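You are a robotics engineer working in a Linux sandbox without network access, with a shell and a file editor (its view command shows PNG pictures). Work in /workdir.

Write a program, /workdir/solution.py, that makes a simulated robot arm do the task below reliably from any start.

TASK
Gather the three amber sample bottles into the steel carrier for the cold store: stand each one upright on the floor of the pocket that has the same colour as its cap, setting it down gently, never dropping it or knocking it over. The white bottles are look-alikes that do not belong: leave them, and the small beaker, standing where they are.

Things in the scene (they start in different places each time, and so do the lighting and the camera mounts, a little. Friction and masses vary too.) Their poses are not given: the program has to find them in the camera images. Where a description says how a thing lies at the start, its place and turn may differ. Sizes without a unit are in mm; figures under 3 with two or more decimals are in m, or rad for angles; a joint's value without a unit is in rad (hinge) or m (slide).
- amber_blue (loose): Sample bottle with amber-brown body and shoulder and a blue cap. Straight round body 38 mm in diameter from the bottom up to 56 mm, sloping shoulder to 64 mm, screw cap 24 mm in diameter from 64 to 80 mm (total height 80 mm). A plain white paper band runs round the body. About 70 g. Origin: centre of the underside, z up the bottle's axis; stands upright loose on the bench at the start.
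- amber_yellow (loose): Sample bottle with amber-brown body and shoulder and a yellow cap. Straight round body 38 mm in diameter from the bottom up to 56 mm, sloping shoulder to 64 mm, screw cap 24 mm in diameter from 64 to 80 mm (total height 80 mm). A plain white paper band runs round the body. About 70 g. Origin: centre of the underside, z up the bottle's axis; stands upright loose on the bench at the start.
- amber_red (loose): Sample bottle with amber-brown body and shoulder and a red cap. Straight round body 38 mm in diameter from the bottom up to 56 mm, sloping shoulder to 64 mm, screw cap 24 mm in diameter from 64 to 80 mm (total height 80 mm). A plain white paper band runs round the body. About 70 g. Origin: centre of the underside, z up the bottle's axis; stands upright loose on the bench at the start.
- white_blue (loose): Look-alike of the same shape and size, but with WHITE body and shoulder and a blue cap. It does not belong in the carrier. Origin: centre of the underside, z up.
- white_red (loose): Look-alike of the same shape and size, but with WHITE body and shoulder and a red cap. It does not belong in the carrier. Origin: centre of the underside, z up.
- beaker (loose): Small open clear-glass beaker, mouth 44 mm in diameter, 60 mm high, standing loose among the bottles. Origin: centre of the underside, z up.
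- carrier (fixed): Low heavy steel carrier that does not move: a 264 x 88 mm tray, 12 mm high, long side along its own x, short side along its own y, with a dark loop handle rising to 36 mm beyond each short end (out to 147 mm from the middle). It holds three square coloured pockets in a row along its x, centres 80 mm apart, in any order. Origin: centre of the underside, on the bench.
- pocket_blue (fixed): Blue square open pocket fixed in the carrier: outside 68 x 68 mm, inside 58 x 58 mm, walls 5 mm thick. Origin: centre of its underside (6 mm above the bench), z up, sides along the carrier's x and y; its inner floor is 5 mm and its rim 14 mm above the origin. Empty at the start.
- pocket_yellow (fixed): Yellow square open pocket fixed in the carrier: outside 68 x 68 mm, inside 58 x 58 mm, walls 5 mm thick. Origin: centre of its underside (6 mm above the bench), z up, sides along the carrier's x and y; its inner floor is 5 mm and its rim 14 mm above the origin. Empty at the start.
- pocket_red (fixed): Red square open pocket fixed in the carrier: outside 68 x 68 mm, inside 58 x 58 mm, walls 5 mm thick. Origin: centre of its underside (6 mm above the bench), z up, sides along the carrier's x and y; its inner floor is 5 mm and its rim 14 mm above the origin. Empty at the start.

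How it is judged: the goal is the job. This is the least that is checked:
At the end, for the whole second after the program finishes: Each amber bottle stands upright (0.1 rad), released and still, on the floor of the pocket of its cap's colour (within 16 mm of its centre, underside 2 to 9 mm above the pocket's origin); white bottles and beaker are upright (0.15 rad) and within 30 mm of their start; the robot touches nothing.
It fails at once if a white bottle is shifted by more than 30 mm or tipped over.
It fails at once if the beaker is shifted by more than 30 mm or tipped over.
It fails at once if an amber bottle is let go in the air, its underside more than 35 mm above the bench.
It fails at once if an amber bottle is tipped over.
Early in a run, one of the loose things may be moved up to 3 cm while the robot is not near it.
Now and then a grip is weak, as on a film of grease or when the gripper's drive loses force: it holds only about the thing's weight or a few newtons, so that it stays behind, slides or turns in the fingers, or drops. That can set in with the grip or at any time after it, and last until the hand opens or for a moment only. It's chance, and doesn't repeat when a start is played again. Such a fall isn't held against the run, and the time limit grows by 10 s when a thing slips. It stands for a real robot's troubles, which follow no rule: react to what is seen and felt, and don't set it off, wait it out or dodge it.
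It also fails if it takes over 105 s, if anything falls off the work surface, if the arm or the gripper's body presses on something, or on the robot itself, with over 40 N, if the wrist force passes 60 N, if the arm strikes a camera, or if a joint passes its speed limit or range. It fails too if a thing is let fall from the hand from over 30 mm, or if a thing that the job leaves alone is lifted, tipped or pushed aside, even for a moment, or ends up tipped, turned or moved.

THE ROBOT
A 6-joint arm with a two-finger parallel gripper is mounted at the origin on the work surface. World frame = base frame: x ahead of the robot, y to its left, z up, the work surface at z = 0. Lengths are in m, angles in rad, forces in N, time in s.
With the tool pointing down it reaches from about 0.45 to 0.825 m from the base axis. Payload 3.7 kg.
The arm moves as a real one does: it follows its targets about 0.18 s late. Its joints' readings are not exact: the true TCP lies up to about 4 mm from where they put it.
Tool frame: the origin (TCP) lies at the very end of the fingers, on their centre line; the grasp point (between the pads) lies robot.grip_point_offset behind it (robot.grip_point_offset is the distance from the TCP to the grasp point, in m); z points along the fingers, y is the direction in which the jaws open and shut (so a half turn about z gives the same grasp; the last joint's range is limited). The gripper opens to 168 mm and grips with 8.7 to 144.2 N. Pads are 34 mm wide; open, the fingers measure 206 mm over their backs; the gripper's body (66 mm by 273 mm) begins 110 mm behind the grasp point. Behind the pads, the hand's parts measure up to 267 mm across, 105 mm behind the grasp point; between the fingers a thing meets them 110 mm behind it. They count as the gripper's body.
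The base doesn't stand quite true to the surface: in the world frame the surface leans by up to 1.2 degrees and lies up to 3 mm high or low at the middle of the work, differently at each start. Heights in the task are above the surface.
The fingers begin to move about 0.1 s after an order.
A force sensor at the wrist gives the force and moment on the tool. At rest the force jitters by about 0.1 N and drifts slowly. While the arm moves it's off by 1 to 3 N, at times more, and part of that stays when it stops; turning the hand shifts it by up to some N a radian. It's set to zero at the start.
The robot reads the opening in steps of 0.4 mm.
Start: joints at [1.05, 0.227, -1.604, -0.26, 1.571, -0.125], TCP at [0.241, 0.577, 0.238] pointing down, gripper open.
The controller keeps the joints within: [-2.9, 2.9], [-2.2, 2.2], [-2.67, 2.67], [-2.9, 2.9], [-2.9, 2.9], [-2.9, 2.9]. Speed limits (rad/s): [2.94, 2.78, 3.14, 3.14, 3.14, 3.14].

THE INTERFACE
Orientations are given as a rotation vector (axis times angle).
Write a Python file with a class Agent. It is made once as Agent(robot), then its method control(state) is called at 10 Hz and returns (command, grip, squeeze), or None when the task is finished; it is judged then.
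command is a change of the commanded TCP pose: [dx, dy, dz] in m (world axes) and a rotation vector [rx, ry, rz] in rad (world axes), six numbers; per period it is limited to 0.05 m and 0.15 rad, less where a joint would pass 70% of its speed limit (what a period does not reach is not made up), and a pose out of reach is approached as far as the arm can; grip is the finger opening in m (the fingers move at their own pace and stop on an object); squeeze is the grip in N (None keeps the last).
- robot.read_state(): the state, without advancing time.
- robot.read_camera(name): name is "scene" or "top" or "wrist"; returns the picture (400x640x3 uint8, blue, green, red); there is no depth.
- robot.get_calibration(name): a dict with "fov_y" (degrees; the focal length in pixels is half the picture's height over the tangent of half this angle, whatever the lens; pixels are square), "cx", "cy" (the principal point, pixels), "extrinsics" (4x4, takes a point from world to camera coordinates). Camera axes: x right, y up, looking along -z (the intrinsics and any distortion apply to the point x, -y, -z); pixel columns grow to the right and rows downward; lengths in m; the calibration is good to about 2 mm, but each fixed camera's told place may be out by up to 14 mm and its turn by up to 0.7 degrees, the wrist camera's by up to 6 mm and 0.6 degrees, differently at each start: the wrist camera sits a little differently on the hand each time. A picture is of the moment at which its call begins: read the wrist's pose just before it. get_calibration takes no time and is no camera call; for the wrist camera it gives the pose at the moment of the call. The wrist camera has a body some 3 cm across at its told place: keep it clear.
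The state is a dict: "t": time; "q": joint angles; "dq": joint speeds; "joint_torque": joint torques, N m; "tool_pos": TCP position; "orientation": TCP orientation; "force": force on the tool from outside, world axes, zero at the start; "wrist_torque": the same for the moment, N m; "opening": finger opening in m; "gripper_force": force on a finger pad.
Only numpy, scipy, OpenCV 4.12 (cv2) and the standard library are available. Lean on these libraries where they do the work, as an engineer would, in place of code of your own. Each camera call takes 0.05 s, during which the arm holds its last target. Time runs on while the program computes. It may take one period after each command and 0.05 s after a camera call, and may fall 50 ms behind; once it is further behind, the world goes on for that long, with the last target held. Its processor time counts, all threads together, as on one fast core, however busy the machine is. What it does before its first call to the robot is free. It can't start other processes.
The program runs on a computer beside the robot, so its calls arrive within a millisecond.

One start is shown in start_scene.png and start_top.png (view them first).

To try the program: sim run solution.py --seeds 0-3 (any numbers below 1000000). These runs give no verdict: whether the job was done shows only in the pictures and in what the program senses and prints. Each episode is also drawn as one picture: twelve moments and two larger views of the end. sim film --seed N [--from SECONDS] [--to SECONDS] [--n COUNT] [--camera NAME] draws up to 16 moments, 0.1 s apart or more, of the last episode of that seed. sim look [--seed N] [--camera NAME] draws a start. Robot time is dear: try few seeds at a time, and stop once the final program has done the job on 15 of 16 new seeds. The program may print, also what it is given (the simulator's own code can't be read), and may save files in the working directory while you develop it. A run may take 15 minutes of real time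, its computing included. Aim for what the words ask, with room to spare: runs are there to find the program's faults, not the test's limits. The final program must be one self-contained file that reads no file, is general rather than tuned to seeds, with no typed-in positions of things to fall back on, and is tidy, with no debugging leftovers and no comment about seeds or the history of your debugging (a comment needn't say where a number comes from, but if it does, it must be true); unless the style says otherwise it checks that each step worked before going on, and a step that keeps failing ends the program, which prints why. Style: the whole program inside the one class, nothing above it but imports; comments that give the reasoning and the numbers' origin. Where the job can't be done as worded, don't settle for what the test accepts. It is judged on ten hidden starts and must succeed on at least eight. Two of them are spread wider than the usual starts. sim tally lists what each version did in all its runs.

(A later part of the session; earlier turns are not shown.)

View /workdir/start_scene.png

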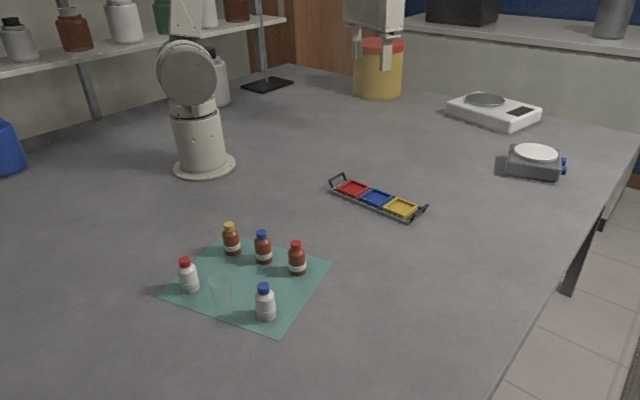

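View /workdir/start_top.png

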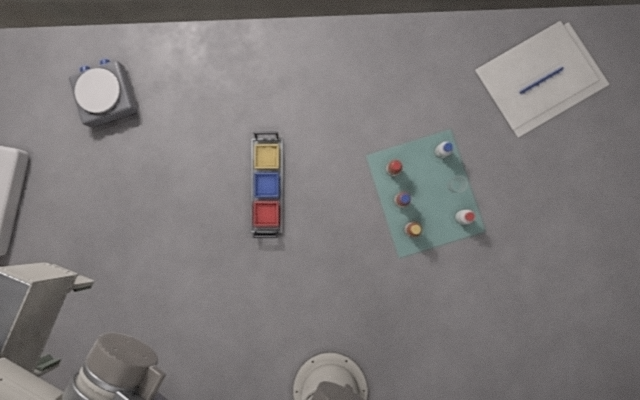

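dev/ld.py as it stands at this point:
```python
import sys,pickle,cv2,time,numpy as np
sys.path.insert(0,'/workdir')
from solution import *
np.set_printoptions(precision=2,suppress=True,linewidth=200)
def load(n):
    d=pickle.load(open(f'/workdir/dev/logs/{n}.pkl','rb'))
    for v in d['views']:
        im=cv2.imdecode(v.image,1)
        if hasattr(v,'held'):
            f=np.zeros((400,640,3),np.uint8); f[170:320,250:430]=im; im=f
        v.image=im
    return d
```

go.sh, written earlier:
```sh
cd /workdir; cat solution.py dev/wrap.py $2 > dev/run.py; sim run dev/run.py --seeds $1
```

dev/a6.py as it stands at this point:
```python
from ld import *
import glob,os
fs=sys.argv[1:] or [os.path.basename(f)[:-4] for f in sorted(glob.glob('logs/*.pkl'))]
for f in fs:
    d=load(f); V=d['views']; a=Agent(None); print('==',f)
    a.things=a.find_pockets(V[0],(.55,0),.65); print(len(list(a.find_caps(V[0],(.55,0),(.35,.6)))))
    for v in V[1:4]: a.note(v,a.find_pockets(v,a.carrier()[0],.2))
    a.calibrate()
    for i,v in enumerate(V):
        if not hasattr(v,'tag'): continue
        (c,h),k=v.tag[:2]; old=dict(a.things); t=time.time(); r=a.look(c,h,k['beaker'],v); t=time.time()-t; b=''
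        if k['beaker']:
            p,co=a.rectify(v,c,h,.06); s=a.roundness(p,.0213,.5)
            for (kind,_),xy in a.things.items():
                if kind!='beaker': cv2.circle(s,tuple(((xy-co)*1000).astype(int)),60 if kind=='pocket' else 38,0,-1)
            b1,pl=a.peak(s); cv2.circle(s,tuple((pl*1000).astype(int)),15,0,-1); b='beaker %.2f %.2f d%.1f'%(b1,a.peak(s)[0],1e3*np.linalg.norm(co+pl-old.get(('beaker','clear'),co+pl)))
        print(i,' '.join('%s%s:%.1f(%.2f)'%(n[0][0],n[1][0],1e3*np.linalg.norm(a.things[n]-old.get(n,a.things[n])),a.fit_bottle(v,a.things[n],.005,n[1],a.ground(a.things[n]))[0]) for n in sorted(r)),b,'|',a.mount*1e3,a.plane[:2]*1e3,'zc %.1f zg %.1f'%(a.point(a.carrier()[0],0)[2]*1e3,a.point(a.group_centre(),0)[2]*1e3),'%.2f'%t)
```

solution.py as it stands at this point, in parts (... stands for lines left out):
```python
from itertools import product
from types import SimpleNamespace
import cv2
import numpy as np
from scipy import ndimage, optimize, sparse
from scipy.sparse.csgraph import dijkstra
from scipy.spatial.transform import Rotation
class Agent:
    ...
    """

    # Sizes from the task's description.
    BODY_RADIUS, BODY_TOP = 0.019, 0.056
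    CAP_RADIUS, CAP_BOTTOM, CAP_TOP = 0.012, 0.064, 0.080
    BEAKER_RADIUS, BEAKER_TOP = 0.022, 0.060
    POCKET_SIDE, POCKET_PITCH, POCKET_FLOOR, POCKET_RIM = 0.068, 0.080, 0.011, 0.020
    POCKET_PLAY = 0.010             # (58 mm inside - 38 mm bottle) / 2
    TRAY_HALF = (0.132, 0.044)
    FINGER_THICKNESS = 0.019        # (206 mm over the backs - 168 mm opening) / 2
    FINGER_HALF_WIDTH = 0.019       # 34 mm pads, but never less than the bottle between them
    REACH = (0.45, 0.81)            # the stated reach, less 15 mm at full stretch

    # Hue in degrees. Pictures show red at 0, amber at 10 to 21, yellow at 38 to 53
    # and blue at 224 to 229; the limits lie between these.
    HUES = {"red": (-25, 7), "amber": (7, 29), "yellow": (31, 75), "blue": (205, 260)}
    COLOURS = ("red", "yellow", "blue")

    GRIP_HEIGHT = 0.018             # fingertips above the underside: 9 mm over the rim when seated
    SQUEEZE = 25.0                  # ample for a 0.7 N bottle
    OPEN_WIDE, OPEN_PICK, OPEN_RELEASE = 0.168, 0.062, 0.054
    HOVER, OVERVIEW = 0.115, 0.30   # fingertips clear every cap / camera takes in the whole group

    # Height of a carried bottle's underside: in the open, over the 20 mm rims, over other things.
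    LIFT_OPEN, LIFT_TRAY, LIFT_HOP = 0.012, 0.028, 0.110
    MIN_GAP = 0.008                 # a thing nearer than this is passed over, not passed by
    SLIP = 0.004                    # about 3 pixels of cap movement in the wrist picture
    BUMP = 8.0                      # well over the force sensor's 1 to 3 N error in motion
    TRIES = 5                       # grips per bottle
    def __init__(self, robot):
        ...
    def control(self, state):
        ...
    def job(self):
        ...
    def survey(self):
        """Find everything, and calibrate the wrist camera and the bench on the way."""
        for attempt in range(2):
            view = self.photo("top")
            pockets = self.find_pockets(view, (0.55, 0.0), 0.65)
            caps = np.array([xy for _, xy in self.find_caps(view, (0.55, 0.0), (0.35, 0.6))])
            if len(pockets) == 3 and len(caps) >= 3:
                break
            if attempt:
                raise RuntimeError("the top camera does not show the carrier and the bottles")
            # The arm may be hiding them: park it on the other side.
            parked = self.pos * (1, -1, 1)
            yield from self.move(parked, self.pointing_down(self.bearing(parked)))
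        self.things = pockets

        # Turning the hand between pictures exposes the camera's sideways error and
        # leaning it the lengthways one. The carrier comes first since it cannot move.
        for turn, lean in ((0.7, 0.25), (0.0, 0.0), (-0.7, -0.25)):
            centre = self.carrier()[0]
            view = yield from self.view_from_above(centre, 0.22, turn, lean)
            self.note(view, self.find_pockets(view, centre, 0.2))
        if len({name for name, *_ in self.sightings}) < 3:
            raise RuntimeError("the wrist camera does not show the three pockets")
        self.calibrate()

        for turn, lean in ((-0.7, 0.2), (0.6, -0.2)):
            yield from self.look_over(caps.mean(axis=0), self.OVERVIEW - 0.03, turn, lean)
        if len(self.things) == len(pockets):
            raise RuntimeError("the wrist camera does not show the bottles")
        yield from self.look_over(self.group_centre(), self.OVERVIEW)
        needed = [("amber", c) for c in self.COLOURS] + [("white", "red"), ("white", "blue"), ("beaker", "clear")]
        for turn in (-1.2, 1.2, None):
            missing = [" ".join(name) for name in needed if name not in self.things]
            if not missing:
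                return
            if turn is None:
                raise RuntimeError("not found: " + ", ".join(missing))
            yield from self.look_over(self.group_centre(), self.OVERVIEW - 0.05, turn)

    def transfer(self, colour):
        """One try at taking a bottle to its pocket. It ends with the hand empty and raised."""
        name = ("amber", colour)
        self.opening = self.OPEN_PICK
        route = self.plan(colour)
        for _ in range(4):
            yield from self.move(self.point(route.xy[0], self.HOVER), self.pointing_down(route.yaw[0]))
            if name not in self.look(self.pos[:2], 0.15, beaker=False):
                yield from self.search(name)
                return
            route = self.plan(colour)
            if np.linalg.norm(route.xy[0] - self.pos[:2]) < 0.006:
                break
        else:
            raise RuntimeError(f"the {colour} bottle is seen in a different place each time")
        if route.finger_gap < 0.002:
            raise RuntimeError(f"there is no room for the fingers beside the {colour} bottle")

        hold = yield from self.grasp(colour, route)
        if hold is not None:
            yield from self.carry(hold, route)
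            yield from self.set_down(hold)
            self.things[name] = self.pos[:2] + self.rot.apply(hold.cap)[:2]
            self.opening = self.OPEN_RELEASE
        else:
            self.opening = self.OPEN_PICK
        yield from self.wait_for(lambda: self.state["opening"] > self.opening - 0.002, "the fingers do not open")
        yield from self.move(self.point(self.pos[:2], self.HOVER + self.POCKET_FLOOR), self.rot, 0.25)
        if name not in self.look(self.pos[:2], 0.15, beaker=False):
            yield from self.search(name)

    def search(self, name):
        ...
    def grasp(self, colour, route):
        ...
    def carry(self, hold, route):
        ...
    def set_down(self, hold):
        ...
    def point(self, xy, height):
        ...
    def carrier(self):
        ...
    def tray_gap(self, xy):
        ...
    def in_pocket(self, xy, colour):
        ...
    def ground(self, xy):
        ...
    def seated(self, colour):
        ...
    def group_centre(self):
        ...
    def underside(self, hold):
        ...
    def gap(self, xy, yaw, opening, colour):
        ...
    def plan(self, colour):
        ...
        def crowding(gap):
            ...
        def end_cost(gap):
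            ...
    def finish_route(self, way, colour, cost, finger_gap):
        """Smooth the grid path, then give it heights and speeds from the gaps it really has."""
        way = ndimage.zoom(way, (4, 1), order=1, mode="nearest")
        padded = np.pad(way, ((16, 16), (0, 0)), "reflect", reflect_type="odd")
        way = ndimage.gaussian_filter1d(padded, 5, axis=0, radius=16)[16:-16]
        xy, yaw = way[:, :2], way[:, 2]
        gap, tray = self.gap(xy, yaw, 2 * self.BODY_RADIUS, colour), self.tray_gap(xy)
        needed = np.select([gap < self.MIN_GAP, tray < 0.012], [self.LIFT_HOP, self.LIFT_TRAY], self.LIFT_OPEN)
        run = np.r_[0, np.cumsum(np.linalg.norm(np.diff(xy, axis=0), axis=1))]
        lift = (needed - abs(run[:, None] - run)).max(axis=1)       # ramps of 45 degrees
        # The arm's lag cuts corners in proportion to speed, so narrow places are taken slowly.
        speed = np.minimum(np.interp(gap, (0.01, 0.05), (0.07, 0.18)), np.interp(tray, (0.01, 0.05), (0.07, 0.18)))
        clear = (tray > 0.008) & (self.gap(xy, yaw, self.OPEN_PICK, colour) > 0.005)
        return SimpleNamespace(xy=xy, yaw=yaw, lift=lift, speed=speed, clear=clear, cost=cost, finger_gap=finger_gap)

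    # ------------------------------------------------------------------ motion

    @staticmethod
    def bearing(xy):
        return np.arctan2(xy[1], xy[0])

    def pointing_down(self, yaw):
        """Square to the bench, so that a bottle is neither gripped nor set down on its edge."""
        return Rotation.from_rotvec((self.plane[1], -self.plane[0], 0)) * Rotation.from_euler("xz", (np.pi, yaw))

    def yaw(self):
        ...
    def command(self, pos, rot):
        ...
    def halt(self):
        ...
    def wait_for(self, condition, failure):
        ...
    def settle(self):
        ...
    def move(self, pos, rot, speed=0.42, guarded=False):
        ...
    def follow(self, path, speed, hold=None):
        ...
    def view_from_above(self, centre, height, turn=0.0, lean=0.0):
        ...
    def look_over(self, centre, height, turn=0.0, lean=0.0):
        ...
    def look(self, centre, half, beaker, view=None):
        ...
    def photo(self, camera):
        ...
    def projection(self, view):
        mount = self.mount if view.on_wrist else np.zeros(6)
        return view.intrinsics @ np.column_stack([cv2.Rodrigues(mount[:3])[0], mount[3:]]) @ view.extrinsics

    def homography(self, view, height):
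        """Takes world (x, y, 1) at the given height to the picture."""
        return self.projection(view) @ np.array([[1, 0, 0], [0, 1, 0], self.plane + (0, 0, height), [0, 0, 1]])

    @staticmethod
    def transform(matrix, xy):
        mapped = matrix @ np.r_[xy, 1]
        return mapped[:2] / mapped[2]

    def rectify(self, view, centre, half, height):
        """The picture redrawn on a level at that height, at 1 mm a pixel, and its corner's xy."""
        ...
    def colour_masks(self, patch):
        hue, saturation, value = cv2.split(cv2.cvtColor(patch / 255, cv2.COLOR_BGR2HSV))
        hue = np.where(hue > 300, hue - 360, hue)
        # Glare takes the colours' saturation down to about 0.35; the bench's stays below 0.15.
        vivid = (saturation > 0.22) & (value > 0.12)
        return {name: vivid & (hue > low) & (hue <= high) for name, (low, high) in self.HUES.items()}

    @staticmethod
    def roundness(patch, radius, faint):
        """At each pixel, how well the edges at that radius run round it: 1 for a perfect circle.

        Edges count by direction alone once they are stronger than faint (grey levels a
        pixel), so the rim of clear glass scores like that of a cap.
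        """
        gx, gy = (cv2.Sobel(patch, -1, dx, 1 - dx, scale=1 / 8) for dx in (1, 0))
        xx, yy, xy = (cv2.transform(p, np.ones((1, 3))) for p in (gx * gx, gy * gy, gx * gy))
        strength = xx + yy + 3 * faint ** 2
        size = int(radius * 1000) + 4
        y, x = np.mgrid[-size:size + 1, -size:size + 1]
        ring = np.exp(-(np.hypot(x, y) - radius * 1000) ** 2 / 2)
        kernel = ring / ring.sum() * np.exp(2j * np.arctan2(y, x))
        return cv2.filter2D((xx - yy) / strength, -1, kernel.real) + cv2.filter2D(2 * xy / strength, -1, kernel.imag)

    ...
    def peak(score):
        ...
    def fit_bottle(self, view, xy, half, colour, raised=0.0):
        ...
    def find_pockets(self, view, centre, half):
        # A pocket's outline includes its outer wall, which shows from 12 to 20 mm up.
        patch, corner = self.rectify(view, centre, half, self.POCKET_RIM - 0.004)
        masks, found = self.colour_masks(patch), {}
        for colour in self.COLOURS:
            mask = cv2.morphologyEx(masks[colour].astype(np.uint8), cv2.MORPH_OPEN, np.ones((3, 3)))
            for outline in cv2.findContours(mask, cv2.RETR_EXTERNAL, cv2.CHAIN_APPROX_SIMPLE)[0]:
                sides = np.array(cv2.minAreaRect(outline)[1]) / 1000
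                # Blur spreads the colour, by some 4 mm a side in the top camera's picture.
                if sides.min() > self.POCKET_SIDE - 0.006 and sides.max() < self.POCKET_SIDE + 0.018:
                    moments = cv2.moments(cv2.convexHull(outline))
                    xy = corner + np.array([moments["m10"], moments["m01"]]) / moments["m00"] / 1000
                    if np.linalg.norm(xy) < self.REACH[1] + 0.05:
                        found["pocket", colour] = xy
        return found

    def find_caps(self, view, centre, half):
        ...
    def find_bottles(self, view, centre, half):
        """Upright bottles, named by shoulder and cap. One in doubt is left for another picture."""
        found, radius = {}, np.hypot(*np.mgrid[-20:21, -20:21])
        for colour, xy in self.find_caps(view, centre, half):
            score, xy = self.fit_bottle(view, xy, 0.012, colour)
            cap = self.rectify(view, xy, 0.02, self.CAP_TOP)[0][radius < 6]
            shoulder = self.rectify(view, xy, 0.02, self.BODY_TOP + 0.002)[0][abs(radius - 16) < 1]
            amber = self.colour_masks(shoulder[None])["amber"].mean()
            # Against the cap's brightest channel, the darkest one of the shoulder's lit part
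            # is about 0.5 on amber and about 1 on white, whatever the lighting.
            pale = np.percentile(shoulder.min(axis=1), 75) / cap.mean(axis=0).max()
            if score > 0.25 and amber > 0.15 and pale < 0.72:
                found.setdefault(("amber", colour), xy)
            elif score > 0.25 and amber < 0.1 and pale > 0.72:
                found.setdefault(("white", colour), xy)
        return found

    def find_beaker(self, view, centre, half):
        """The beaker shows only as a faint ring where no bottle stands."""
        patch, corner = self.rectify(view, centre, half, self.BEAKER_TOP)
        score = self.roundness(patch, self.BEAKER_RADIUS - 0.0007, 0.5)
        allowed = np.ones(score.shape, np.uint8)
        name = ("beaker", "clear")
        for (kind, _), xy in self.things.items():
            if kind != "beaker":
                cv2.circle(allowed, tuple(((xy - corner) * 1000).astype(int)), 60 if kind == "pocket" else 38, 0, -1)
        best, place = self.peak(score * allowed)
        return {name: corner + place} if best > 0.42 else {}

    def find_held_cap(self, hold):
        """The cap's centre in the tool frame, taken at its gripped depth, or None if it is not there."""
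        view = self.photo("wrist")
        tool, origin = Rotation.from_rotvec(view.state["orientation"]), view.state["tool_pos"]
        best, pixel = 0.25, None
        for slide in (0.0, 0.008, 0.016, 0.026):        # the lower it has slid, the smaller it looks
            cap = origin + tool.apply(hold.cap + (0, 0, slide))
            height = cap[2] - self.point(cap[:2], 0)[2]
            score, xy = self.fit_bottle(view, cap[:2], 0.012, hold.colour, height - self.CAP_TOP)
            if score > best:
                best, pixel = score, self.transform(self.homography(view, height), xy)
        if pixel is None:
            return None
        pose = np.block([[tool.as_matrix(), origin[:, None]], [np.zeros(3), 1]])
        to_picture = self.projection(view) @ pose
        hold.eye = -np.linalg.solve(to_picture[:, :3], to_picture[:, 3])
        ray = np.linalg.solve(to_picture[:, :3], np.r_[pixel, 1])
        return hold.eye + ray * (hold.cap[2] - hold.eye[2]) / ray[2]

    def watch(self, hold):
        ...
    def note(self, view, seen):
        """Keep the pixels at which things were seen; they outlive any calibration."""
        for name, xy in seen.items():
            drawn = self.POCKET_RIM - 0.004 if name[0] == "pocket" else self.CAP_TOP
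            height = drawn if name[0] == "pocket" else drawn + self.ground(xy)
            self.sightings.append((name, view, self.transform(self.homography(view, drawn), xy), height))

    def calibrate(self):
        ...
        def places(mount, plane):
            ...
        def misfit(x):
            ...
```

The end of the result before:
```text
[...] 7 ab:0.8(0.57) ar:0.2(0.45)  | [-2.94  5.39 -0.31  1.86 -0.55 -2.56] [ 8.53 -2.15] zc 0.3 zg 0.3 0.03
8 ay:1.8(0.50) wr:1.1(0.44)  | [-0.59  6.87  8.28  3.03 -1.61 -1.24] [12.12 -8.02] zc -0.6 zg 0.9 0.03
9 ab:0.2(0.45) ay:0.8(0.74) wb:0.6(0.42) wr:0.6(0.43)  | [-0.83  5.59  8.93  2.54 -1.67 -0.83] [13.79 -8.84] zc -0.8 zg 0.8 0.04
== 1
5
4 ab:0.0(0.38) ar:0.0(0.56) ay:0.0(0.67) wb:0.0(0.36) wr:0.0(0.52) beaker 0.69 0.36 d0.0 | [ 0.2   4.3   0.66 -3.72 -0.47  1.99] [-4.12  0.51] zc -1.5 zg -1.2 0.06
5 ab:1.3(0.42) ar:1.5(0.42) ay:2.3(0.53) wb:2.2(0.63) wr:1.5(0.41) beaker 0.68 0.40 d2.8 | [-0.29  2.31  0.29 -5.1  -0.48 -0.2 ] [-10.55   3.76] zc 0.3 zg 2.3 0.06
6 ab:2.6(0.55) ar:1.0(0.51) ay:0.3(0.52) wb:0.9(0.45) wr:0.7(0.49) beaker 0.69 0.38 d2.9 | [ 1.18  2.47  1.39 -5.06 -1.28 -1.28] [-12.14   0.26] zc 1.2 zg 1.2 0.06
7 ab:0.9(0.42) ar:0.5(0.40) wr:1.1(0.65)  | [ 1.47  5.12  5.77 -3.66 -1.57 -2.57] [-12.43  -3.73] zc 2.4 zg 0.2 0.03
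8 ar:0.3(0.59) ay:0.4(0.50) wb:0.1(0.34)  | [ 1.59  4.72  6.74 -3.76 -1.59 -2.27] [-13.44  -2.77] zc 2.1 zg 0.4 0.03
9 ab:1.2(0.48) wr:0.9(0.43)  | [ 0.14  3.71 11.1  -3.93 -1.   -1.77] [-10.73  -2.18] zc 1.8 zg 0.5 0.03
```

```bash
cd /workdir/dev; cat > a7.py <<'E'
from ld import *
import glob,os
def sc(patch,radius,faint,w4,big,sig,sect=0):
    patch=cv2.GaussianBlur(patch,(0,0),sig) if sig else patch
    gx, gy = (cv2.Sobel(patch, -1, dx, 1 - dx, scale=1 / 8) for dx in (1, 0))
    xx, yy, xy = (cv2.transform(p, np.ones((1, 3))) for p in (gx * gx, gy * gy, gx * gy))
    e=xx+yy+1e-9; z=((xx-yy)+2j*xy)/e; w=e/(e+3*faint**2)/(1+e/(3*big**2))
    y,x=np.mgrid[-26:27,-26:27]; ring=np.exp(-(np.hypot(x,y)-radius*1000)**2/2); ring/=ring.sum(); th=np.arctan2(y,x)
    F=lambda a,k:cv2.filter2D(a.real.astype(np.float32),-1,k.real)+cv2.filter2D(a.imag.astype(np.float32),-1,k.imag)
    if sect:
        S=np.array([F(w*z,ring*np.exp(2j*th)*(1+np.cos(sect*(th-q)))*(np.cos(th-q)>np.cos(np.pi/sect))*sect) for q in np.arange(2*sect)*np.pi/sect])
        return S.mean(0)-w4*S.std(0)
    return (1-w4)*F(w*z,ring*np.exp(2j*th))+w4*F(w*z*z,ring*np.exp(4j*th))
C=[]
for f in sorted(glob.glob('logs/*.pkl')):
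    d=load(os.path.basename(f)[:-4])
    for v in d['views']:
        if hasattr(v,'tag') and v.tag[1]['beaker']:
            a=Agent(None); a.things,a.mount,a.plane=v.tag[2:]; c=v.tag[0][0]
            p,co=a.rectify(v,c,.2,.06); al=np.ones(p.shape[:2],np.uint8)
            for (kind,_),xy in a.things.items():
                if kind!='beaker': cv2.circle(al,tuple(((xy-co)*1000).astype(int)),60 if kind=='pocket' else 38,0,-1)
            m=np.zeros_like(al); cv2.circle(m,tuple(((a.things['beaker','clear']-co)*1000).astype(int)),12,1,-1)
            C.append((p,al,m))
for k in [(.0213,.5,0,99,0),(.0213,.5,.5,99,0),(.0213,.5,0,5,0),(.0213,.5,.5,5,0),(.0213,.3,.5,4,0),(.0213,.3,.5,4,.8),(.022,.3,.5,4,0),(.0225,.3,.5,4,0),(.0213,.3,.5,5,0,4),(.022,.3,.5,5,0,4),(.022,.3,1,5,0,4)]:
    R=np.array([((s:=sc(p,*k))[m>0].max(),(s*al)[m==0].max()) for p,al,m in C])
    print(k,'true min %.2f med %.2f | false max %.2f med %.2f | ratio min %.2f'%(R[:,0].min(),np.median(R[:,0]),R[:,1].max(),np.median(R[:,1]),(R[:,0]/R[:,1]).min()))
E
python3 a7.py
```

```text
(0.0213, 0.5, 0, 99, 0) true min 0.56 med 0.68 | false max 0.56 med 0.40 | ratio min 1.03
(0.0213, 0.5, 0.5, 99, 0) true min 0.43 med 0.57 | false max 0.44 med 0.25 | ratio min 1.07
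(0.0213, 0.5, 0, 5, 0) true min 0.48 med 0.55 | false max 0.35 med 0.32 | ratio min 1.50
(0.0213, 0.5, 0.5, 5, 0) true min 0.38 med 0.46 | false max 0.22 med 0.20 | ratio min 1.73
(0.0213, 0.3, 0.5, 4, 0) true min 0.39 med 0.44 | false max 0.21 med 0.20 | ratio min 1.84
(0.0213, 0.3, 0.5, 4, 0.8) true min 0.44 med 0.48 | false max 0.25 med 0.22 | ratio min 1.78
(0.022, 0.3, 0.5, 4, 0) true min 0.41 med 0.44 | false max 0.21 med 0.20 | ratio min 1.99
(0.0225, 0.3, 0.5, 4, 0) true min 0.40 med 0.43 | false max 0.22 med 0.20 | ratio min 1.84
(0.0213, 0.3, 0.5, 5, 0, 4) true min 0.48 med 0.53 | false max 0.29 med 0.24 | ratio min 1.75
(0.022, 0.3, 0.5, 5, 0, 4) true min 0.50 med 0.54 | false max 0.30 med 0.24 | ratio min 1.84
(0.022, 0.3, 1, 5, 0, 4) true min 0.45 med 0.49 | false max 0.24 med 0.17 | ratio min 2.16
```

```bash
cd /workdir; cat > dev/ed.py <<'E'
s=open('/workdir/solution.py').read()
def rep(a,b):
    global s
    assert s.count(a)==1,(s.count(a),a); s=s.replace(a,b)
def between(a,b,new):
    global s
    assert s.count(a)==1,(s.count(a),a)
    i=s.index(a); j=s.index(b,i); s=s[:i]+new+s[j:]
def save(): open('/workdir/solution.py','w').write(s)
E
cd dev; python3 - <<'E'
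from ed import *
between("    def roundness(","    @staticmethod\n    def peak",'''    def roundness(patch, radius, faint, strong=np.inf, orders=(1,)):
        """At each pixel, how well the edges at that radius run round it: 1 for a perfect circle.

        Edges between faint and strong (grey levels a pixel) count by their direction alone.
        Directions are doubled so that light-to-dark and dark-to-light count alike;
        a higher order is stricter about them.
        """
        gx, gy = (cv2.Sobel(patch, -1, dx, 1 - dx, scale=1 / 8) for dx in (1, 0))
        xx, yy, xy = (cv2.transform(p, np.full((1, 3), 1 / 3)) for p in (gx * gx, gy * gy, gx * gy))
        energy = xx + yy + 1e-6
        direction = (xx - yy + 2j * xy) / energy
        weight = energy / (energy + faint ** 2) / (1 + energy / strong ** 2)
        size = int(radius * 1000) + 4
        y, x = np.mgrid[-size:size + 1, -size:size + 1]
        ring = np.exp(-(np.hypot(x, y) - radius * 1000) ** 2 / 2)
        score = 0
        for order in orders:
            edges, kernel = weight * direction ** order, ring / ring.sum() * np.exp(2j * order * np.arctan2(y, x))
            score += cv2.filter2D(edges.real, -1, kernel.real) + cv2.filter2D(edges.imag, -1, kernel.imag)
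        return score / len(orders)

''')
between("        score = self.roundness(patch, self.BEAKER_RADIUS","    def find_held_cap",'''        score = self.roundness(patch, self.BEAKER_RADIUS, 0.35, 5.0, (1, 2))
        for (kind, _), xy in self.things.items():
            if kind != "beaker":
                cv2.circle(score, tuple(((xy - corner) * 1000).astype(int)), 60 if kind == "pocket" else 38, 0, -1)
        # In pictures the beaker scores about 0.45, and shadows and corners about 0.2.
        best, place = self.peak(score)
        return {self.BEAKER: corner + place} if best > 0.3 else {}

''')
rep('''    COLOURS = ("red", "yellow", "blue")
''','''    COLOURS = ("red", "yellow", "blue")
    BEAKER = ("beaker", "clear")
''')
between('''        needed = [("amber", c)''','''    def transfer''','''        bottles = [("amber", c) for c in self.COLOURS] + [("white", "red"), ("white", "blue")]
        for turn in (-1.2, 1.2):
            if not all(name in self.things for name in bottles + [self.BEAKER]):
                yield from self.look_over(self.group_centre(), self.OVERVIEW - 0.05, turn)
        missing = [" ".join(name) for name in bottles if name not in self.things]
        if missing:
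            raise RuntimeError("bottles not found: " + ", ".join(missing))
        if self.BEAKER not in self.things:
            print("The beaker is not found, so the bottles will be lifted over the whole group.")

''')
rep('''        needed = np.select([gap < self.MIN_GAP,''','''        if self.BEAKER not in self.things:
            gap[np.linalg.norm(xy - self.group_centre(), axis=1) < 0.22] = 0
        needed = np.select([gap < self.MIN_GAP,''')
rep("clear = (tray > 0.008) & (self.gap","clear = (tray > 0.008) & (gap > self.MIN_GAP) & (self.gap")
between("                sides = np.array(cv2.minAreaRect","        return found\n\n    def find_caps",'''                box, moments = cv2.minAreaRect(outline), cv2.moments(cv2.convexHull(outline))
                # Blur spreads the colour, by some 4 mm a side in the top camera's picture.
                if not all(-0.006 < side / 1000 - self.POCKET_SIDE < 0.018 for side in box[1]):
                    continue
                xy = corner + np.array([moments["m10"], moments["m01"]]) / moments["m00"] / 1000
                # One cut off by the top of the picture, or by the hand below row 290, would be misplaced.
                rows = [self.transform(self.homography(view, height), corner + p / 1000)[1] for p in cv2.boxPoints(box)]
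                whole = min(rows) > 0 and (max(rows) < 290 or not view.on_wrist)
                if whole and np.linalg.norm(xy) < self.REACH[1] + 0.05:
                    found["pocket", colour] = xy
''')
rep('''        # A pocket's outline includes its outer wall, which shows from 12 to 20 mm up.
        patch, corner = self.rectify(view, centre, half, self.POCKET_RIM - 0.004)
''','''        height = self.POCKET_OUTLINE
        patch, corner = self.rectify(view, centre, half, height)
''')
rep("drawn = self.POCKET_RIM - 0.004 if","drawn = self.POCKET_OUTLINE if")
rep('''    POCKET_PLAY = 0.010 ''','''    POCKET_OUTLINE = 0.016          # middle of the outer wall that shows above the 12 mm tray
    POCKET_PLAY = 0.010 ''')
rep("((0.7, 0.25), (0.0, 0.0), (-0.7, -0.25))","((0.7, 0.25), (0.0, 0.0), (-0.7, -0.25))")
rep("self.view_from_above(centre, 0.22, turn, lean)","self.view_from_above(centre, 0.23, turn, lean)")
save()
E
python3 a6.py | cut -c1-110; cd ..; sh dev/go.sh 1-4 | grep -v drawn;  tail -n 40 dev/logs/?????.txt
```

```text
== 0
5
4 ab:0.0(0.59) ar:0.0(0.51) ay:0.0(0.54) wb:0.0(0.39) wr:0.0(0.43) beaker 0.58 0.36 d0.0 | [-0.75  0.16 -0.13 
5 ab:2.2(0.39) ar:1.5(0.29) ay:2.4(0.46) wb:2.3(0.61) wr:3.1(0.59) beaker 0.68 0.43 d1.5 | [-1.57  1.09  1.36 
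6 ab:0.1(0.52) ar:0.5(0.35) ay:0.6(0.68) wb:0.1(0.54) wr:0.4(0.56) beaker 0.54 0.40 d0.3 | [-1.45  2.37  1.73 
7 ab:0.8(0.57) ar:0.2(0.45)  | [-2.94  5.39 -0.31  1.86 -0.55 -2.56] [ 8.53 -2.15] zc 0.3 zg 0.3 0.03
8 ay:1.8(0.50) wr:1.1(0.44)  | [-0.59  6.87  8.28  3.03 -1.61 -1.24] [12.12 -8.02] zc -0.6 zg 0.9 0.04
9 ab:0.2(0.45) ay:0.8(0.74) wb:0.6(0.42) wr:0.6(0.43)  | [-0.83  5.59  8.93  2.54 -1.67 -0.83] [13.79 -8.84] z
== 1
5
4 ab:0.0(0.38) ar:0.0(0.56) ay:0.0(0.67) wb:0.0(0.36) wr:0.0(0.52) beaker 0.69 0.36 d0.0 | [ 0.2   4.3   0.66 
5 ab:1.3(0.42) ar:1.5(0.42) ay:2.3(0.53) wb:2.2(0.63) wr:1.5(0.41) beaker 0.68 0.40 d3.1 | [-0.29  2.31  0.29 
6 ab:2.6(0.55) ar:1.0(0.51) ay:0.3(0.52) wb:0.9(0.45) wr:0.7(0.49) beaker 0.69 0.38 d3.2 | [ 1.18  2.47  1.39 
7 ab:0.9(0.42) ar:0.5(0.40) wr:1.1(0.65)  | [ 1.47  5.12  5.77 -3.66 -1.57 -2.57] [-12.43  -3.73] zc 2.4 zg 0.
8 ar:0.3(0.59) ay:0.4(0.50) wb:0.1(0.34)  | [ 1.59  4.72  6.74 -3.76 -1.59 -2.27] [-13.44  -2.77] zc 2.1 zg 0.
9 ab:1.2(0.48) wr:0.9(0.43)  | [ 0.14  3.71 11.1  -3.93 -1.   -1.77] [-10.73  -2.18] zc 1.8 zg 0.5 0.03
seed 1: ran (11.07 s, 0.27 s of it while the program computed)
  peaks (forces smoothed over 0.04 s; joint_speed as a share of its limit): {'wrist_N': 2.8, 'joint_speed': 0.46}
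  printed:
    Stopped at 9.6 s: the wrist camera does not show the bottles
    log 29074
    final {'red': array([175.6, 145.5]), 'yellow': array([  7.3, 180.8]), 'blue': array([-73.5, 310.4])}
seed 2: ran (12.09 s, 0.29 s of it while the program computed)
  peaks (forces smoothed over 0.04 s; joint_speed as a share of its limit): {'wrist_N': 1.89, 'joint_speed': 0.45}
  printed:
    Stopped at 10.6 s: the wrist camera does not show the bottles
    log 46419
    final {'red': array([126.5, 317.3]), 'yellow': array([-120.8,  290.8]), 'blue': array([175.4, 226.1])}
seed 3: ran (11.37 s, 0.28 s of it while the program computed)
  peaks (forces smoothed over 0.04 s; joint_speed as a share of its limit): {'wrist_N': 2.0, 'joint_speed': 0.44}
  printed:
    Stopped at 9.9 s: the wrist camera does not show the bottles
    log 47234
    final {'red': array([  9.3, 505.5]), 'yellow': array([267.7, 468.6]), 'blue': array([-102.9,  341.5])}
seed 4: ran (12.25 s, 0.25 s of it while the program computed)
  peaks (forces smoothed over 0.04 s; joint_speed as a share of its limit): {'wrist_N': 2.14, 'joint_speed': 0.45}
  printed:
    Stopped at 10.8 s: the wrist camera does not show the bottles
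    log 93389
    final {'red': array([ -35.2, -255.1]), 'yellow': array([-113.2, -298.8]), 'blue': array([-179.3, -344.2])}
4 run
==> dev/logs/29074.txt <==
7.4 look 4 ab:0.0 ar:0.0 ay:0.0 bc:0.0 wb:0.0 wr:0.0 | mount [-2.5  3.2  0.2 -3.2 -2.   1.6] plane [-5.8 -2.9  2.9]
9.6 look 5 ab:0.7 ar:1.2 ay:0.7 bc:1.3 wb:1.0 wr:0.2 | mount [-2.5  2.2  0.5 -4.1 -2.1  0.9] plane [-9.7  1.6  4.9]

==> dev/logs/46419.txt <==
8.5 look 4 ab:0.0 ar:0.0 ay:0.0 bc:0.0 wb:0.0 wr:0.0 | mount [-3.  -2.7 -0.7  1.5 -2.1 -2.4] plane [-0.5  0.2 -4.9]
10.6 look 5 ab:2.2 ar:3.5 ay:2.4 bc:4.3 wb:1.7 wr:1.7 | mount [-3.1 -3.1  0.2  0.9 -2.4 -5.3] plane [ 4.9 10.1 -3.3]

==> dev/logs/47234.txt <==
7.8 look 4 ab:0.0 ay:0.0 bc:0.0 wb:0.0 wr:0.0 | mount [-0.5  1.4  0.1 -0.3  0.4  1.9] plane [ 0.5  0.  -3.6]
9.9 look 5 ab:2.2 ar:0.0 ay:1.1 bc:0.3 wb:0.6 wr:1.7 | mount [-3.4 -0.4  0.4 -1.8  1.4  0.8] plane [ 9.7 -2.6 -6.7]

==> dev/logs/93389.txt <==
8.7 look 4 ab:0.0 ar:0.0 ay:0.0 bc:0.0 wb:0.0 wr:0.0 | mount [ 2.   0.3  0.3 -0.1  2.  -2.1] plane [-3.   1.3  0.6]
10.8 look 5 ab:3.0 ar:3.1 ay:2.0 bc:2.4 wb:3.2 wr:3.2 | mount [ 0.4 -1.5  0.5 -1.7  2.2 -6.5] plane [-9.5  5.3  8.6]
```

```bash
cd /workdir; sed -i 's/if len(self.things) == len(pockets):/if all(kind == "pocket" for kind, _ in self.things):/' solution.py; sh dev/go.sh 1-4 | grep -v drawn;  tail -n 40 dev/logs/?????.txt
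```

```text
seed 1: ran (48.04 s, 0.64 s of it while the program computed)
  peaks (forces smoothed over 0.04 s; joint_speed as a share of its limit): {'wrist_N': 15.99, 'joint_speed': 0.46}
  printed:
    Done: the three amber bottles stand in their pockets.
    log 29074
    final {'red': array([ 1.5, -0.2]), 'yellow': array([ 0.7, -0.2]), 'blue': array([0.4, 0.8])}
seed 2: ran (50.47 s, 0.67 s of it while the program computed)
  peaks (forces smoothed over 0.04 s; joint_speed as a share of its limit): {'wrist_N': 18.07, 'joint_speed': 0.45}
  printed:
    Done: the three amber bottles stand in their pockets.
    log 46419
    final {'red': array([0.1, 0.8]), 'yellow': array([0.6, 0.6]), 'blue': array([-0.9,  0.7])}
seed 3: ran (53.13 s, 0.73 s of it while the program computed)
  peaks (forces smoothed over 0.04 s; joint_speed as a share of its limit): {'wrist_N': 22.51, 'joint_speed': 0.44}
  printed:
    Done: the three amber bottles stand in their pockets.
    log 47234
    final {'red': array([0.9, 0.9]), 'yellow': array([-0.7,  0. ]), 'blue': array([0.9, 0.2])}
seed 4: ran (48.98 s, 0.53 s of it while the program computed)
  peaks (forces smoothed over 0.04 s; joint_speed as a share of its limit): {'wrist_N': 11.02, 'joint_speed': 0.45}
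  printed:
    The red bottle slipped or was knocked at 16.3 s.
    The red bottle slipped or was knocked at 22.5 s.
    The red bottle is not squarely in the fingers.
    The red bottle slipped or was knocked at 35.7 s.
    The red bottle slipped or was knocked at 41.9 s.
    Stopped at 47.4 s: the red bottle is not in its pocket after 5 tries
    log 93389
    final {'red': array([-19. , 227.3]), 'yellow': array([-112.8,  298.6]), 'blue': array([-180.7,  344.4])}
4 run
==> dev/logs/29074.txt <==
7.4 look 4 ab:0.0 ar:0.0 ay:0.0 bc:0.0 wb:0.0 wr:0.0 | mount [-2.5  3.2  0.2 -3.2 -2.   1.9] plane [-5.9 -2.9  2.6]
9.6 look 5 ab:0.8 ar:1.4 ay:0.8 bc:1.1 wb:1.1 wr:0.4 | mount [-2.5  2.2  0.6 -4.1 -2.1  0.8] plane [-10.5   1.    5.4]
11.0 look 6 ab:0.6 ar:0.3 ay:0.4 bc:0.6 wb:0.3 wr:0.2 | mount [-2.7  2.7  1.8 -3.8 -2.   0.6] plane [-10.7   2.7   5.5]
12.5 look 7 ab:0.3 ay:0.7 wb:0.8 wr:0.4 | mount [-7.2  5.   4.1 -2.7 -0.2  0.6] plane [-10.6   4.3   5.5]
12.5 grasp yellow cost 0.50 fgap 47 maxlift 28 mingap 43 yaw 5..5 r 0.54..0.60
14.8  held [  0.6  -1.1 -62. ] 0.037399999999999996 24.999849647283554
17.2  carried 0.2 0.2 0.2 0.3 0.2 0.1 0.3 0.4 0.4 0.4 0.4 0.6 0.5 0.6 0.5 0.5
19.4  down 0.5 0.5 0.6 0.6 0.5 0.6 0.6 0.5 | underside 10.9 [-4.  -0.7 13.4]
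20.8 look 33 ay:1.1 | mount [-7.2  5.   4.1 -2.7 -0.2  0.6] plane [-10.6   4.3   5.5]
22.3 look 34 ar:0.3 bc:0.5 wb:0.4 wr:0.0 | mount [-7.1  5.1  4.4 -2.6 -0.2  0.7] plane [-10.1   4.2   5.2]
23.8 look 35 ar:1.3 | mount [-5.9  2.5  8.7 -3.4 -0.9  0.7] plane [-9.6  5.   4.8]
23.8 grasp red cost 0.73 fgap 63 maxlift 28 mingap 28 yaw -9..21 r 0.51..0.62
26.1  held [  1.   -0.9 -62. ] 0.037399999999999996 25.001770332455635
29.6  carried -0.1 -0.2 -0.1 -0.1 -0.1 -0.2 -0.2 -0.3 -0.4 -0.4 -0.5 -0.5 -0.5 -0.6 -0.5 -0.3 -0.4 -0.5 -0.4 -0.5 -0.2 -0.5 -0.8
32.0  down -0.5 -0.7 -0.7 -0.7 -0.7 -0.6 -0.6 -0.6 -0.6 | underside 10.5 [-2.5 -0.1  6.2]
33.4 look 69 ar:1.5 wr:0.3 | mount [-5.7  2.3  9.8 -3.4 -0.9  0.4] plane [-11.3   4.2   5.8]
35.0 look 70 ab:0.4 bc:1.0 wb:0.4 wr:0.2 | mount [-5.8  2.2 10.1 -3.5 -0.9  0.3] plane [-11.3   4.9   5.8]
36.5 look 71 ab:0.5 wb:0.4 | mount [-6.   2.9  9.9 -3.2 -0.9  0.2] plane [-11.2   6.5   5.7]
36.5 grasp blue cost 0.68 fgap 49 maxlift 28 mingap 29 yaw 27..27 r 0.46..0.68
38.8  held [  0.7  -1.1 -62. ] 0.037399999999999996 25.00047169625759
42.0  carried -0.2 -0.2 -0.1 0.0 -0.0 -0.2 -0.0 0.0 0.1 0.1 0.1 0.0 0.1 0.1 0.1 -0.0 0.1 -0.1 0.0 0.2 0.2
44.1  down 0.1 -0.0 -0.1 0.0 -0.0 -0.1 -0.1 -0.1 | underside 11.3 [-4.7 -0.8 17.2]
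45.5 look 102 ab:1.9 ar:1.3 ay:1.0 | mount [-5.9  2.6 10.4 -3.3 -0.8  0.1] plane [-12.1   2.5   6.2]
46.5 look 103 ab:0.1 ar:0.5 ay:0.1 wr:0.3 | mount [-5.9  2.7 10.1 -3.2 -0.8  0.1] plane [-12.1   2.2   6.3]

==> dev/logs/46419.txt <==
8.5 look 4 ab:0.0 ar:0.0 ay:0.0 bc:0.0 wb:0.0 wr:0.0 | mount [-2.9 -2.7 -0.7  1.5 -2.1 -2.4] plane [-0.2  0.1 -5.1]
10.6 look 5 ab:2.3 ar:3.6 ay:2.4 bc:4.4 wb:1.7 wr:1.7 | mount [-3.  -3.   0.2  0.9 -2.5 -5.3] plane [ 5.  10.5 -3.3]
11.9 look 6 ab:0.4 ar:1.1 ay:1.0 bc:1.3 wb:0.2 wr:0.5 | mount [-1.  -3.3  3.3  0.9 -3.5 -5.4] plane [ 4.9  8.7 -3.4]
13.3 look 7 ab:0.3 wb:0.3 wr:0.4 | mount [-4.  -2.2  2.9  1.3 -2.1 -4.8] plane [ 6.1 11.5 -3.9]
13.3 grasp blue cost 0.71 fgap 38 maxlift 28 mingap 31 yaw -18..12 r 0.45..0.55
15.7  held [ -0.4  -0.7 -62. ] 0.037399999999999996 24.999077059328556
19.6  carried -0.1 -0.1 -0.2 -0.2 -0.1 -0.1 0.0 -0.1 -0.0 -0.1 -0.2 -0.2 -0.2 -0.0 -0.1 -0.0 -0.1 0.1 0.3 0.3 0.4 0.6 0.6 0.4 0.1 0.2
21.7  down 0.2 0.3 0.3 0.4 0.4 0.4 0.4 0.4 | underside 11.1 [-2.6  0.3  9.4]
23.1 look 43 ab:0.5 | mount [-4.  -2.2  2.9  1.3 -2.1 -4.8] plane [ 6.1 11.5 -3.9]
24.7 look 44 ar:0.8 ay:0.2 bc:0.1 wb:0.4 wr:0.5 | mount [-4.2 -2.   2.4  1.3 -2.  -4.4] plane [ 6.9 13.7 -4.3]
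26.2 look 45 ay:0.5 | mount [-3.5 -2.4  1.3  1.1 -2.2 -4.1] plane [ 8.3 15.3 -5. ]
26.2 grasp yellow cost 0.96 fgap 46 maxlift 28 mingap 25 yaw -17..-32 r 0.47..0.69
28.5  held [  0.7  -0.9 -62. ] 0.037399999999999996 25.000776797533035
32.4  carried -0.1 -0.2 -0.2 -0.1 -0.1 -0.2 -0.2 -0.1 -0.1 -0.2 -0.2 -0.1 -0.3 -0.3 -0.3 -0.3 -0.3 -0.3 -0.4 -0.4 -0.3 -0.3 -0.2 -0.4 0.6 -0.3
34.1  down -0.3 -0.1 -0.1 -0.1 | underside 13.9 [-6.3  2.  18.3]
35.5 look 77 ab:1.3 ay:1.0 wr:1.5 | mount [-2.9 -2.8  0.9  0.8 -2.8 -3.2] plane [11.7 13.3 -7. ]
37.1 look 78 ar:0.8 bc:1.1 wb:0.1 wr:1.3 | mount [-2.6 -3.   0.2  0.6 -3.  -2.7] plane [13.1 14.4 -7.8]
38.6 look 79 ar:1.2 wr:0.7 | mount [-3.3 -2.4  1.5  0.9 -2.7 -2.5] plane [12.9 16.3 -7.7]
38.6 grasp red cost 0.81 fgap 35 maxlift 28 mingap 27 yaw -2..-17 r 0.63..0.67
40.8  held [  1.2  -0.6 -62. ] 0.037399999999999996 24.99987579882145
44.4  carried -0.2 -0.3 -0.3 -0.4 0.5 -0.1 0.0 0.0 0.4 0.4 0.1 0.1 0.2 0.0 -0.0 -0.0 -0.1 -0.2 -0.2 -0.0 -0.2 0.1 0.1 0.1
46.2  down 0.1 0.4 0.4 0.4 0.3 | underside 12.9 [-2.9  0.5  6.8]
47.6 look 110 ar:1.3 | mount [-3.3 -2.4  1.5  0.9 -2.7 -2.5] plane [12.9 16.3 -7.7]
48.9 look 111 ab:0.3 ar:1.1 ay:0.1 wr:1.3 | mount [-3.4 -2.1  2.2  1.1 -2.8 -2.1] plane [16.8 13.4 -9.8]

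==> dev/logs/47234.txt <==
7.8 look 4 ab:0.0 ay:0.0 bc:0.0 wb:0.0 wr:0.0 | mount [-0.5  1.4  0.1 -0.3  0.4  1.9] plane [ 0.5  0.  -3.6]
9.9 look 5 ab:2.2 ar:0.0 ay:1.1 bc:0.3 wb:0.6 wr:1.7 | mount [-3.4 -0.4  0.4 -1.8  1.4  0.8] plane [ 9.7 -2.6 -6.7]
11.4 look 6 ab:0.8 ar:1.7 ay:0.2 bc:1.9 wb:0.4 wr:0.4 | mount [-2.8  3.9  0.1 -0.1  1.1  0.7] plane [ 9.8 -2.4 -6.7]
12.9 look 7 ab:2.3 | mount [-5.3  8.4  6.3  2.2  2.   0.6] plane [10.8 -0.9 -7.5]
12.9 grasp blue cost 0.74 fgap 56 maxlift 28 mingap 29 yaw 17..2 r 0.51..0.66
15.6  held [  0.9  -0.6 -62. ] 0.037399999999999996 24.98409166932106
19.2  carried 0.2 0.2 -0.2 0.0 -0.4 -0.5 -0.4 -0.4 -0.4 -0.6 -0.6 -0.3 -0.4 -0.4 -0.5 -0.6 -0.6 -0.5 -0.5 -0.5 -0.5 -0.5 -0.5 -0.2
20.9  down -0.0 0.7 0.7 0.7 | underside 12.7 [-3.3 -1.9  9.2]
22.2 look 37 ab:1.4 | mount [-5.3  8.4  6.3  2.2  2.   0.6] plane [10.8 -0.9 -7.5]
24.3 look 38 ar:0.3 ay:0.1 bc:1.1 wb:0.3 wr:0.3 | mount [-5.4  8.4  6.1  2.3  2.   0.6] plane [10.8 -0.8 -7.5]
26.0 look 39 ar:0.5 | mount [-5.9  9.6  7.1  2.8  2.2  0.4] plane [10.8 -0.  -7.5]
26.0 grasp red cost 0.82 fgap 51 maxlift 28 mingap 35 yaw -5..-5 r 0.60..0.70
28.3  held [  1.2  -1.3 -62. ] 0.037399999999999996 24.971467182040215
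32.7  carried 0.0 0.0 0.1 -0.1 0.0 0.0 -0.0 0.1 -0.0 -0.1 -0.0 -0.1 -0.1 -0.2 -0.2 -0.2 -0.2 -0.3 -0.4 -0.4 -0.4 -0.3 -0.2 -0.2 -0.1 -0.1 -0.3 -0.1 -0.4
34.1  down -0.4 -0.3 -0.3 | underside 15.1 [-3.8 -1.8 13. ]
35.5 look 73 ar:2.6 | mount [-5.9  9.6  7.1  2.8  2.2  0.4] plane [10.8 -0.  -7.5]
37.7 look 74 ay:0.5 bc:1.1 wb:0.6 wr:0.3 | mount [-5.7  8.9  7.9  2.5  2.1  0.4] plane [10.7  0.2 -7.5]
39.2 look 75 ay:0.1 wb:0.5 wr:0.6 | mount [-6.6  8.4  7.4  2.3  2.5  1. ] plane [ 9.8 -1.2 -7.1]
39.2 grasp yellow cost 1.29 fgap 44 maxlift 28 mingap 25 yaw -19..-4 r 0.53..0.71
41.6  held [  1.1  -0.9 -62. ] 0.037399999999999996 24.97401773929596
47.6  carried -0.0 -0.1 0.8 0.8 0.8 0.8 -0.1 0.8 -0.1 -0.0 -0.0 0.0 0.9 0.0 0.2 0.2 0.3 0.5 1.2 1.2 1.2 1.2 1.2 1.1 1.1 1.1 1.1 1.1 1.1 1.1 1.0 1.1 1.1 1.1 1.1 1.1 1.1 1.1 1.1 1.2
48.9  down 1.1 1.2 1.3 | underside 16.4 [-5.6 -1.1 19.1]
50.3 look 120 ay:2.6 | mount [-6.6  8.4  7.4  2.3  2.5  1. ] plane [ 9.8 -1.2 -7.1]
51.5 look 121 ab:0.6 ar:1.1 ay:1.2 | mount [-5.8  8.2  6.9  2.2  2.   1.1] plane [11.8  0.7 -8.2]

==> dev/logs/93389.txt <==
8.7 look 4 ab:0.0 ar:0.0 ay:0.0 bc:0.0 wb:0.0 wr:0.0 | mount [ 1.8  0.3  0.3 -0.1  2.1 -2. ] plane [-3.2  1.4  0.7]
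10.8 look 5 ab:2.9 ar:3.1 ay:2.0 bc:1.8 wb:3.2 wr:3.3 | mount [ 0.1 -1.5  0.5 -1.8  2.3 -6.4] plane [-9.7  4.7  8.7]
12.2 look 6 ab:0.4 ar:1.0 ay:1.1 bc:2.8 wb:0.1 wr:1.2 | mount [ 0.9 -0.2  1.6 -1.2  1.9 -6.7] plane [-12.7   3.1  10.1]
13.7 look 7 ab:0.2 ar:0.3 ay:1.3 | mount [-1.4  2.6  3.5  0.1  2.8 -7.3] plane [-13.3  -1.   10.3]
13.7 grasp red cost 0.66 fgap 39 maxlift 28 mingap 27 yaw -3..-18 r 0.48..0.53
16.0  held [ -0.4   0.5 -62. ] 0.037399999999999996 25.000682026147842
16.6  carried X 0.2
17.5  down X 0.2 X 0.3 | underside 0.2 [0.7 1.4 0.9]
18.9 look 15 ab:0.4 ar:1.0 ay:0.1 | mount [-1.4  2.7  3.4  0.2  2.8 -7.3] plane [-13.2  -0.9  10.3]
19.5 look 16 ab:0.5 ar:0.1 ay:0.1 | mount [-1.4  2.7  3.4  0.2  2.8 -7.3] plane [-13.2  -0.8  10.3]
19.5 grasp red cost 0.65 fgap 39 maxlift 28 mingap 27 yaw -3..-18 r 0.48..0.53
21.9  held [ -0.4   0.4 -62. ] 0.037399999999999996 25.000155195593834
22.9  carried 0.3 0.1 X 0.2
26.4  down X X X X X X X X X X 0.0 X X X X X X X X 0.2 0.1 X | underside 1.2 [-2.3  1.6  9.4]
27.8 look 44 ab:0.5 ar:0.7 ay:0.3 | mount [-1.4  2.7  3.3  0.2  2.8 -7.3] plane [-13.1  -0.8  10.3]
28.5 look 45 ab:0.4 ar:0.1 ay:0.0 | mount [-1.4  2.8  3.3  0.2  2.8 -7.2] plane [-13.1  -0.7  10.3]
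28.5 grasp red cost 0.63 fgap 42 maxlift 28 mingap 28 yaw -4..-19 r 0.48..0.53
30.8  held None 0.037399999999999996 24.999570697546005
32.4 look 47 ab:0.3 ar:0.1 ay:0.0 | mount [-1.4  2.8  3.3  0.2  2.8 -7.2] plane [-13.1  -0.6  10.3]
33.0 look 48 ab:0.3 ar:0.1 ay:0.0 | mount [-1.4  2.8  3.3  0.2  2.8 -7.2] plane [-13.1  -0.5  10.3]
33.0 grasp red cost 0.63 fgap 42 maxlift 28 mingap 28 yaw -4..-19 r 0.48..0.53
35.4  held [ -0.4   0.4 -62. ] 0.037399999999999996 25.000225827097893
36.1  carried X -0.1
36.8  down -0.0 0.0 0.3 | underside 1.9 [-1.2  1.2  6.8]
38.2 look 55 ab:0.3 ar:0.9 ay:0.1 | mount [-1.4  2.9  3.2  0.2  2.8 -7.2] plane [-13.1  -0.6  10.2]
38.8 look 56 ab:0.4 ar:0.2 ay:0.0 | mount [-1.4  2.8  3.3  0.2  2.8 -7.2] plane [-13.1  -0.6  10.2]
38.8 grasp red cost 0.63 fgap 43 maxlift 28 mingap 28 yaw -4..-19 r 0.48..0.54
41.2  held [ -0.4   0.4 -62. ] 0.037399999999999996 24.99999011401087
42.3  carried 0.3 0.1 0.3 X X
46.0  down X X X 0.1 X X X 0.1 0.1 X X 0.2 0.2 X X X X 0.1 X X 0.1 0.1 0.1 | underside 1.3 [-2.   1.5  8.7]
47.4 look 86 ab:0.4 ar:0.8 ay:0.7 | mount [-2.   2.6  4.2  0.2  3.  -7. ] plane [-12.2   0.3   9.8]
```

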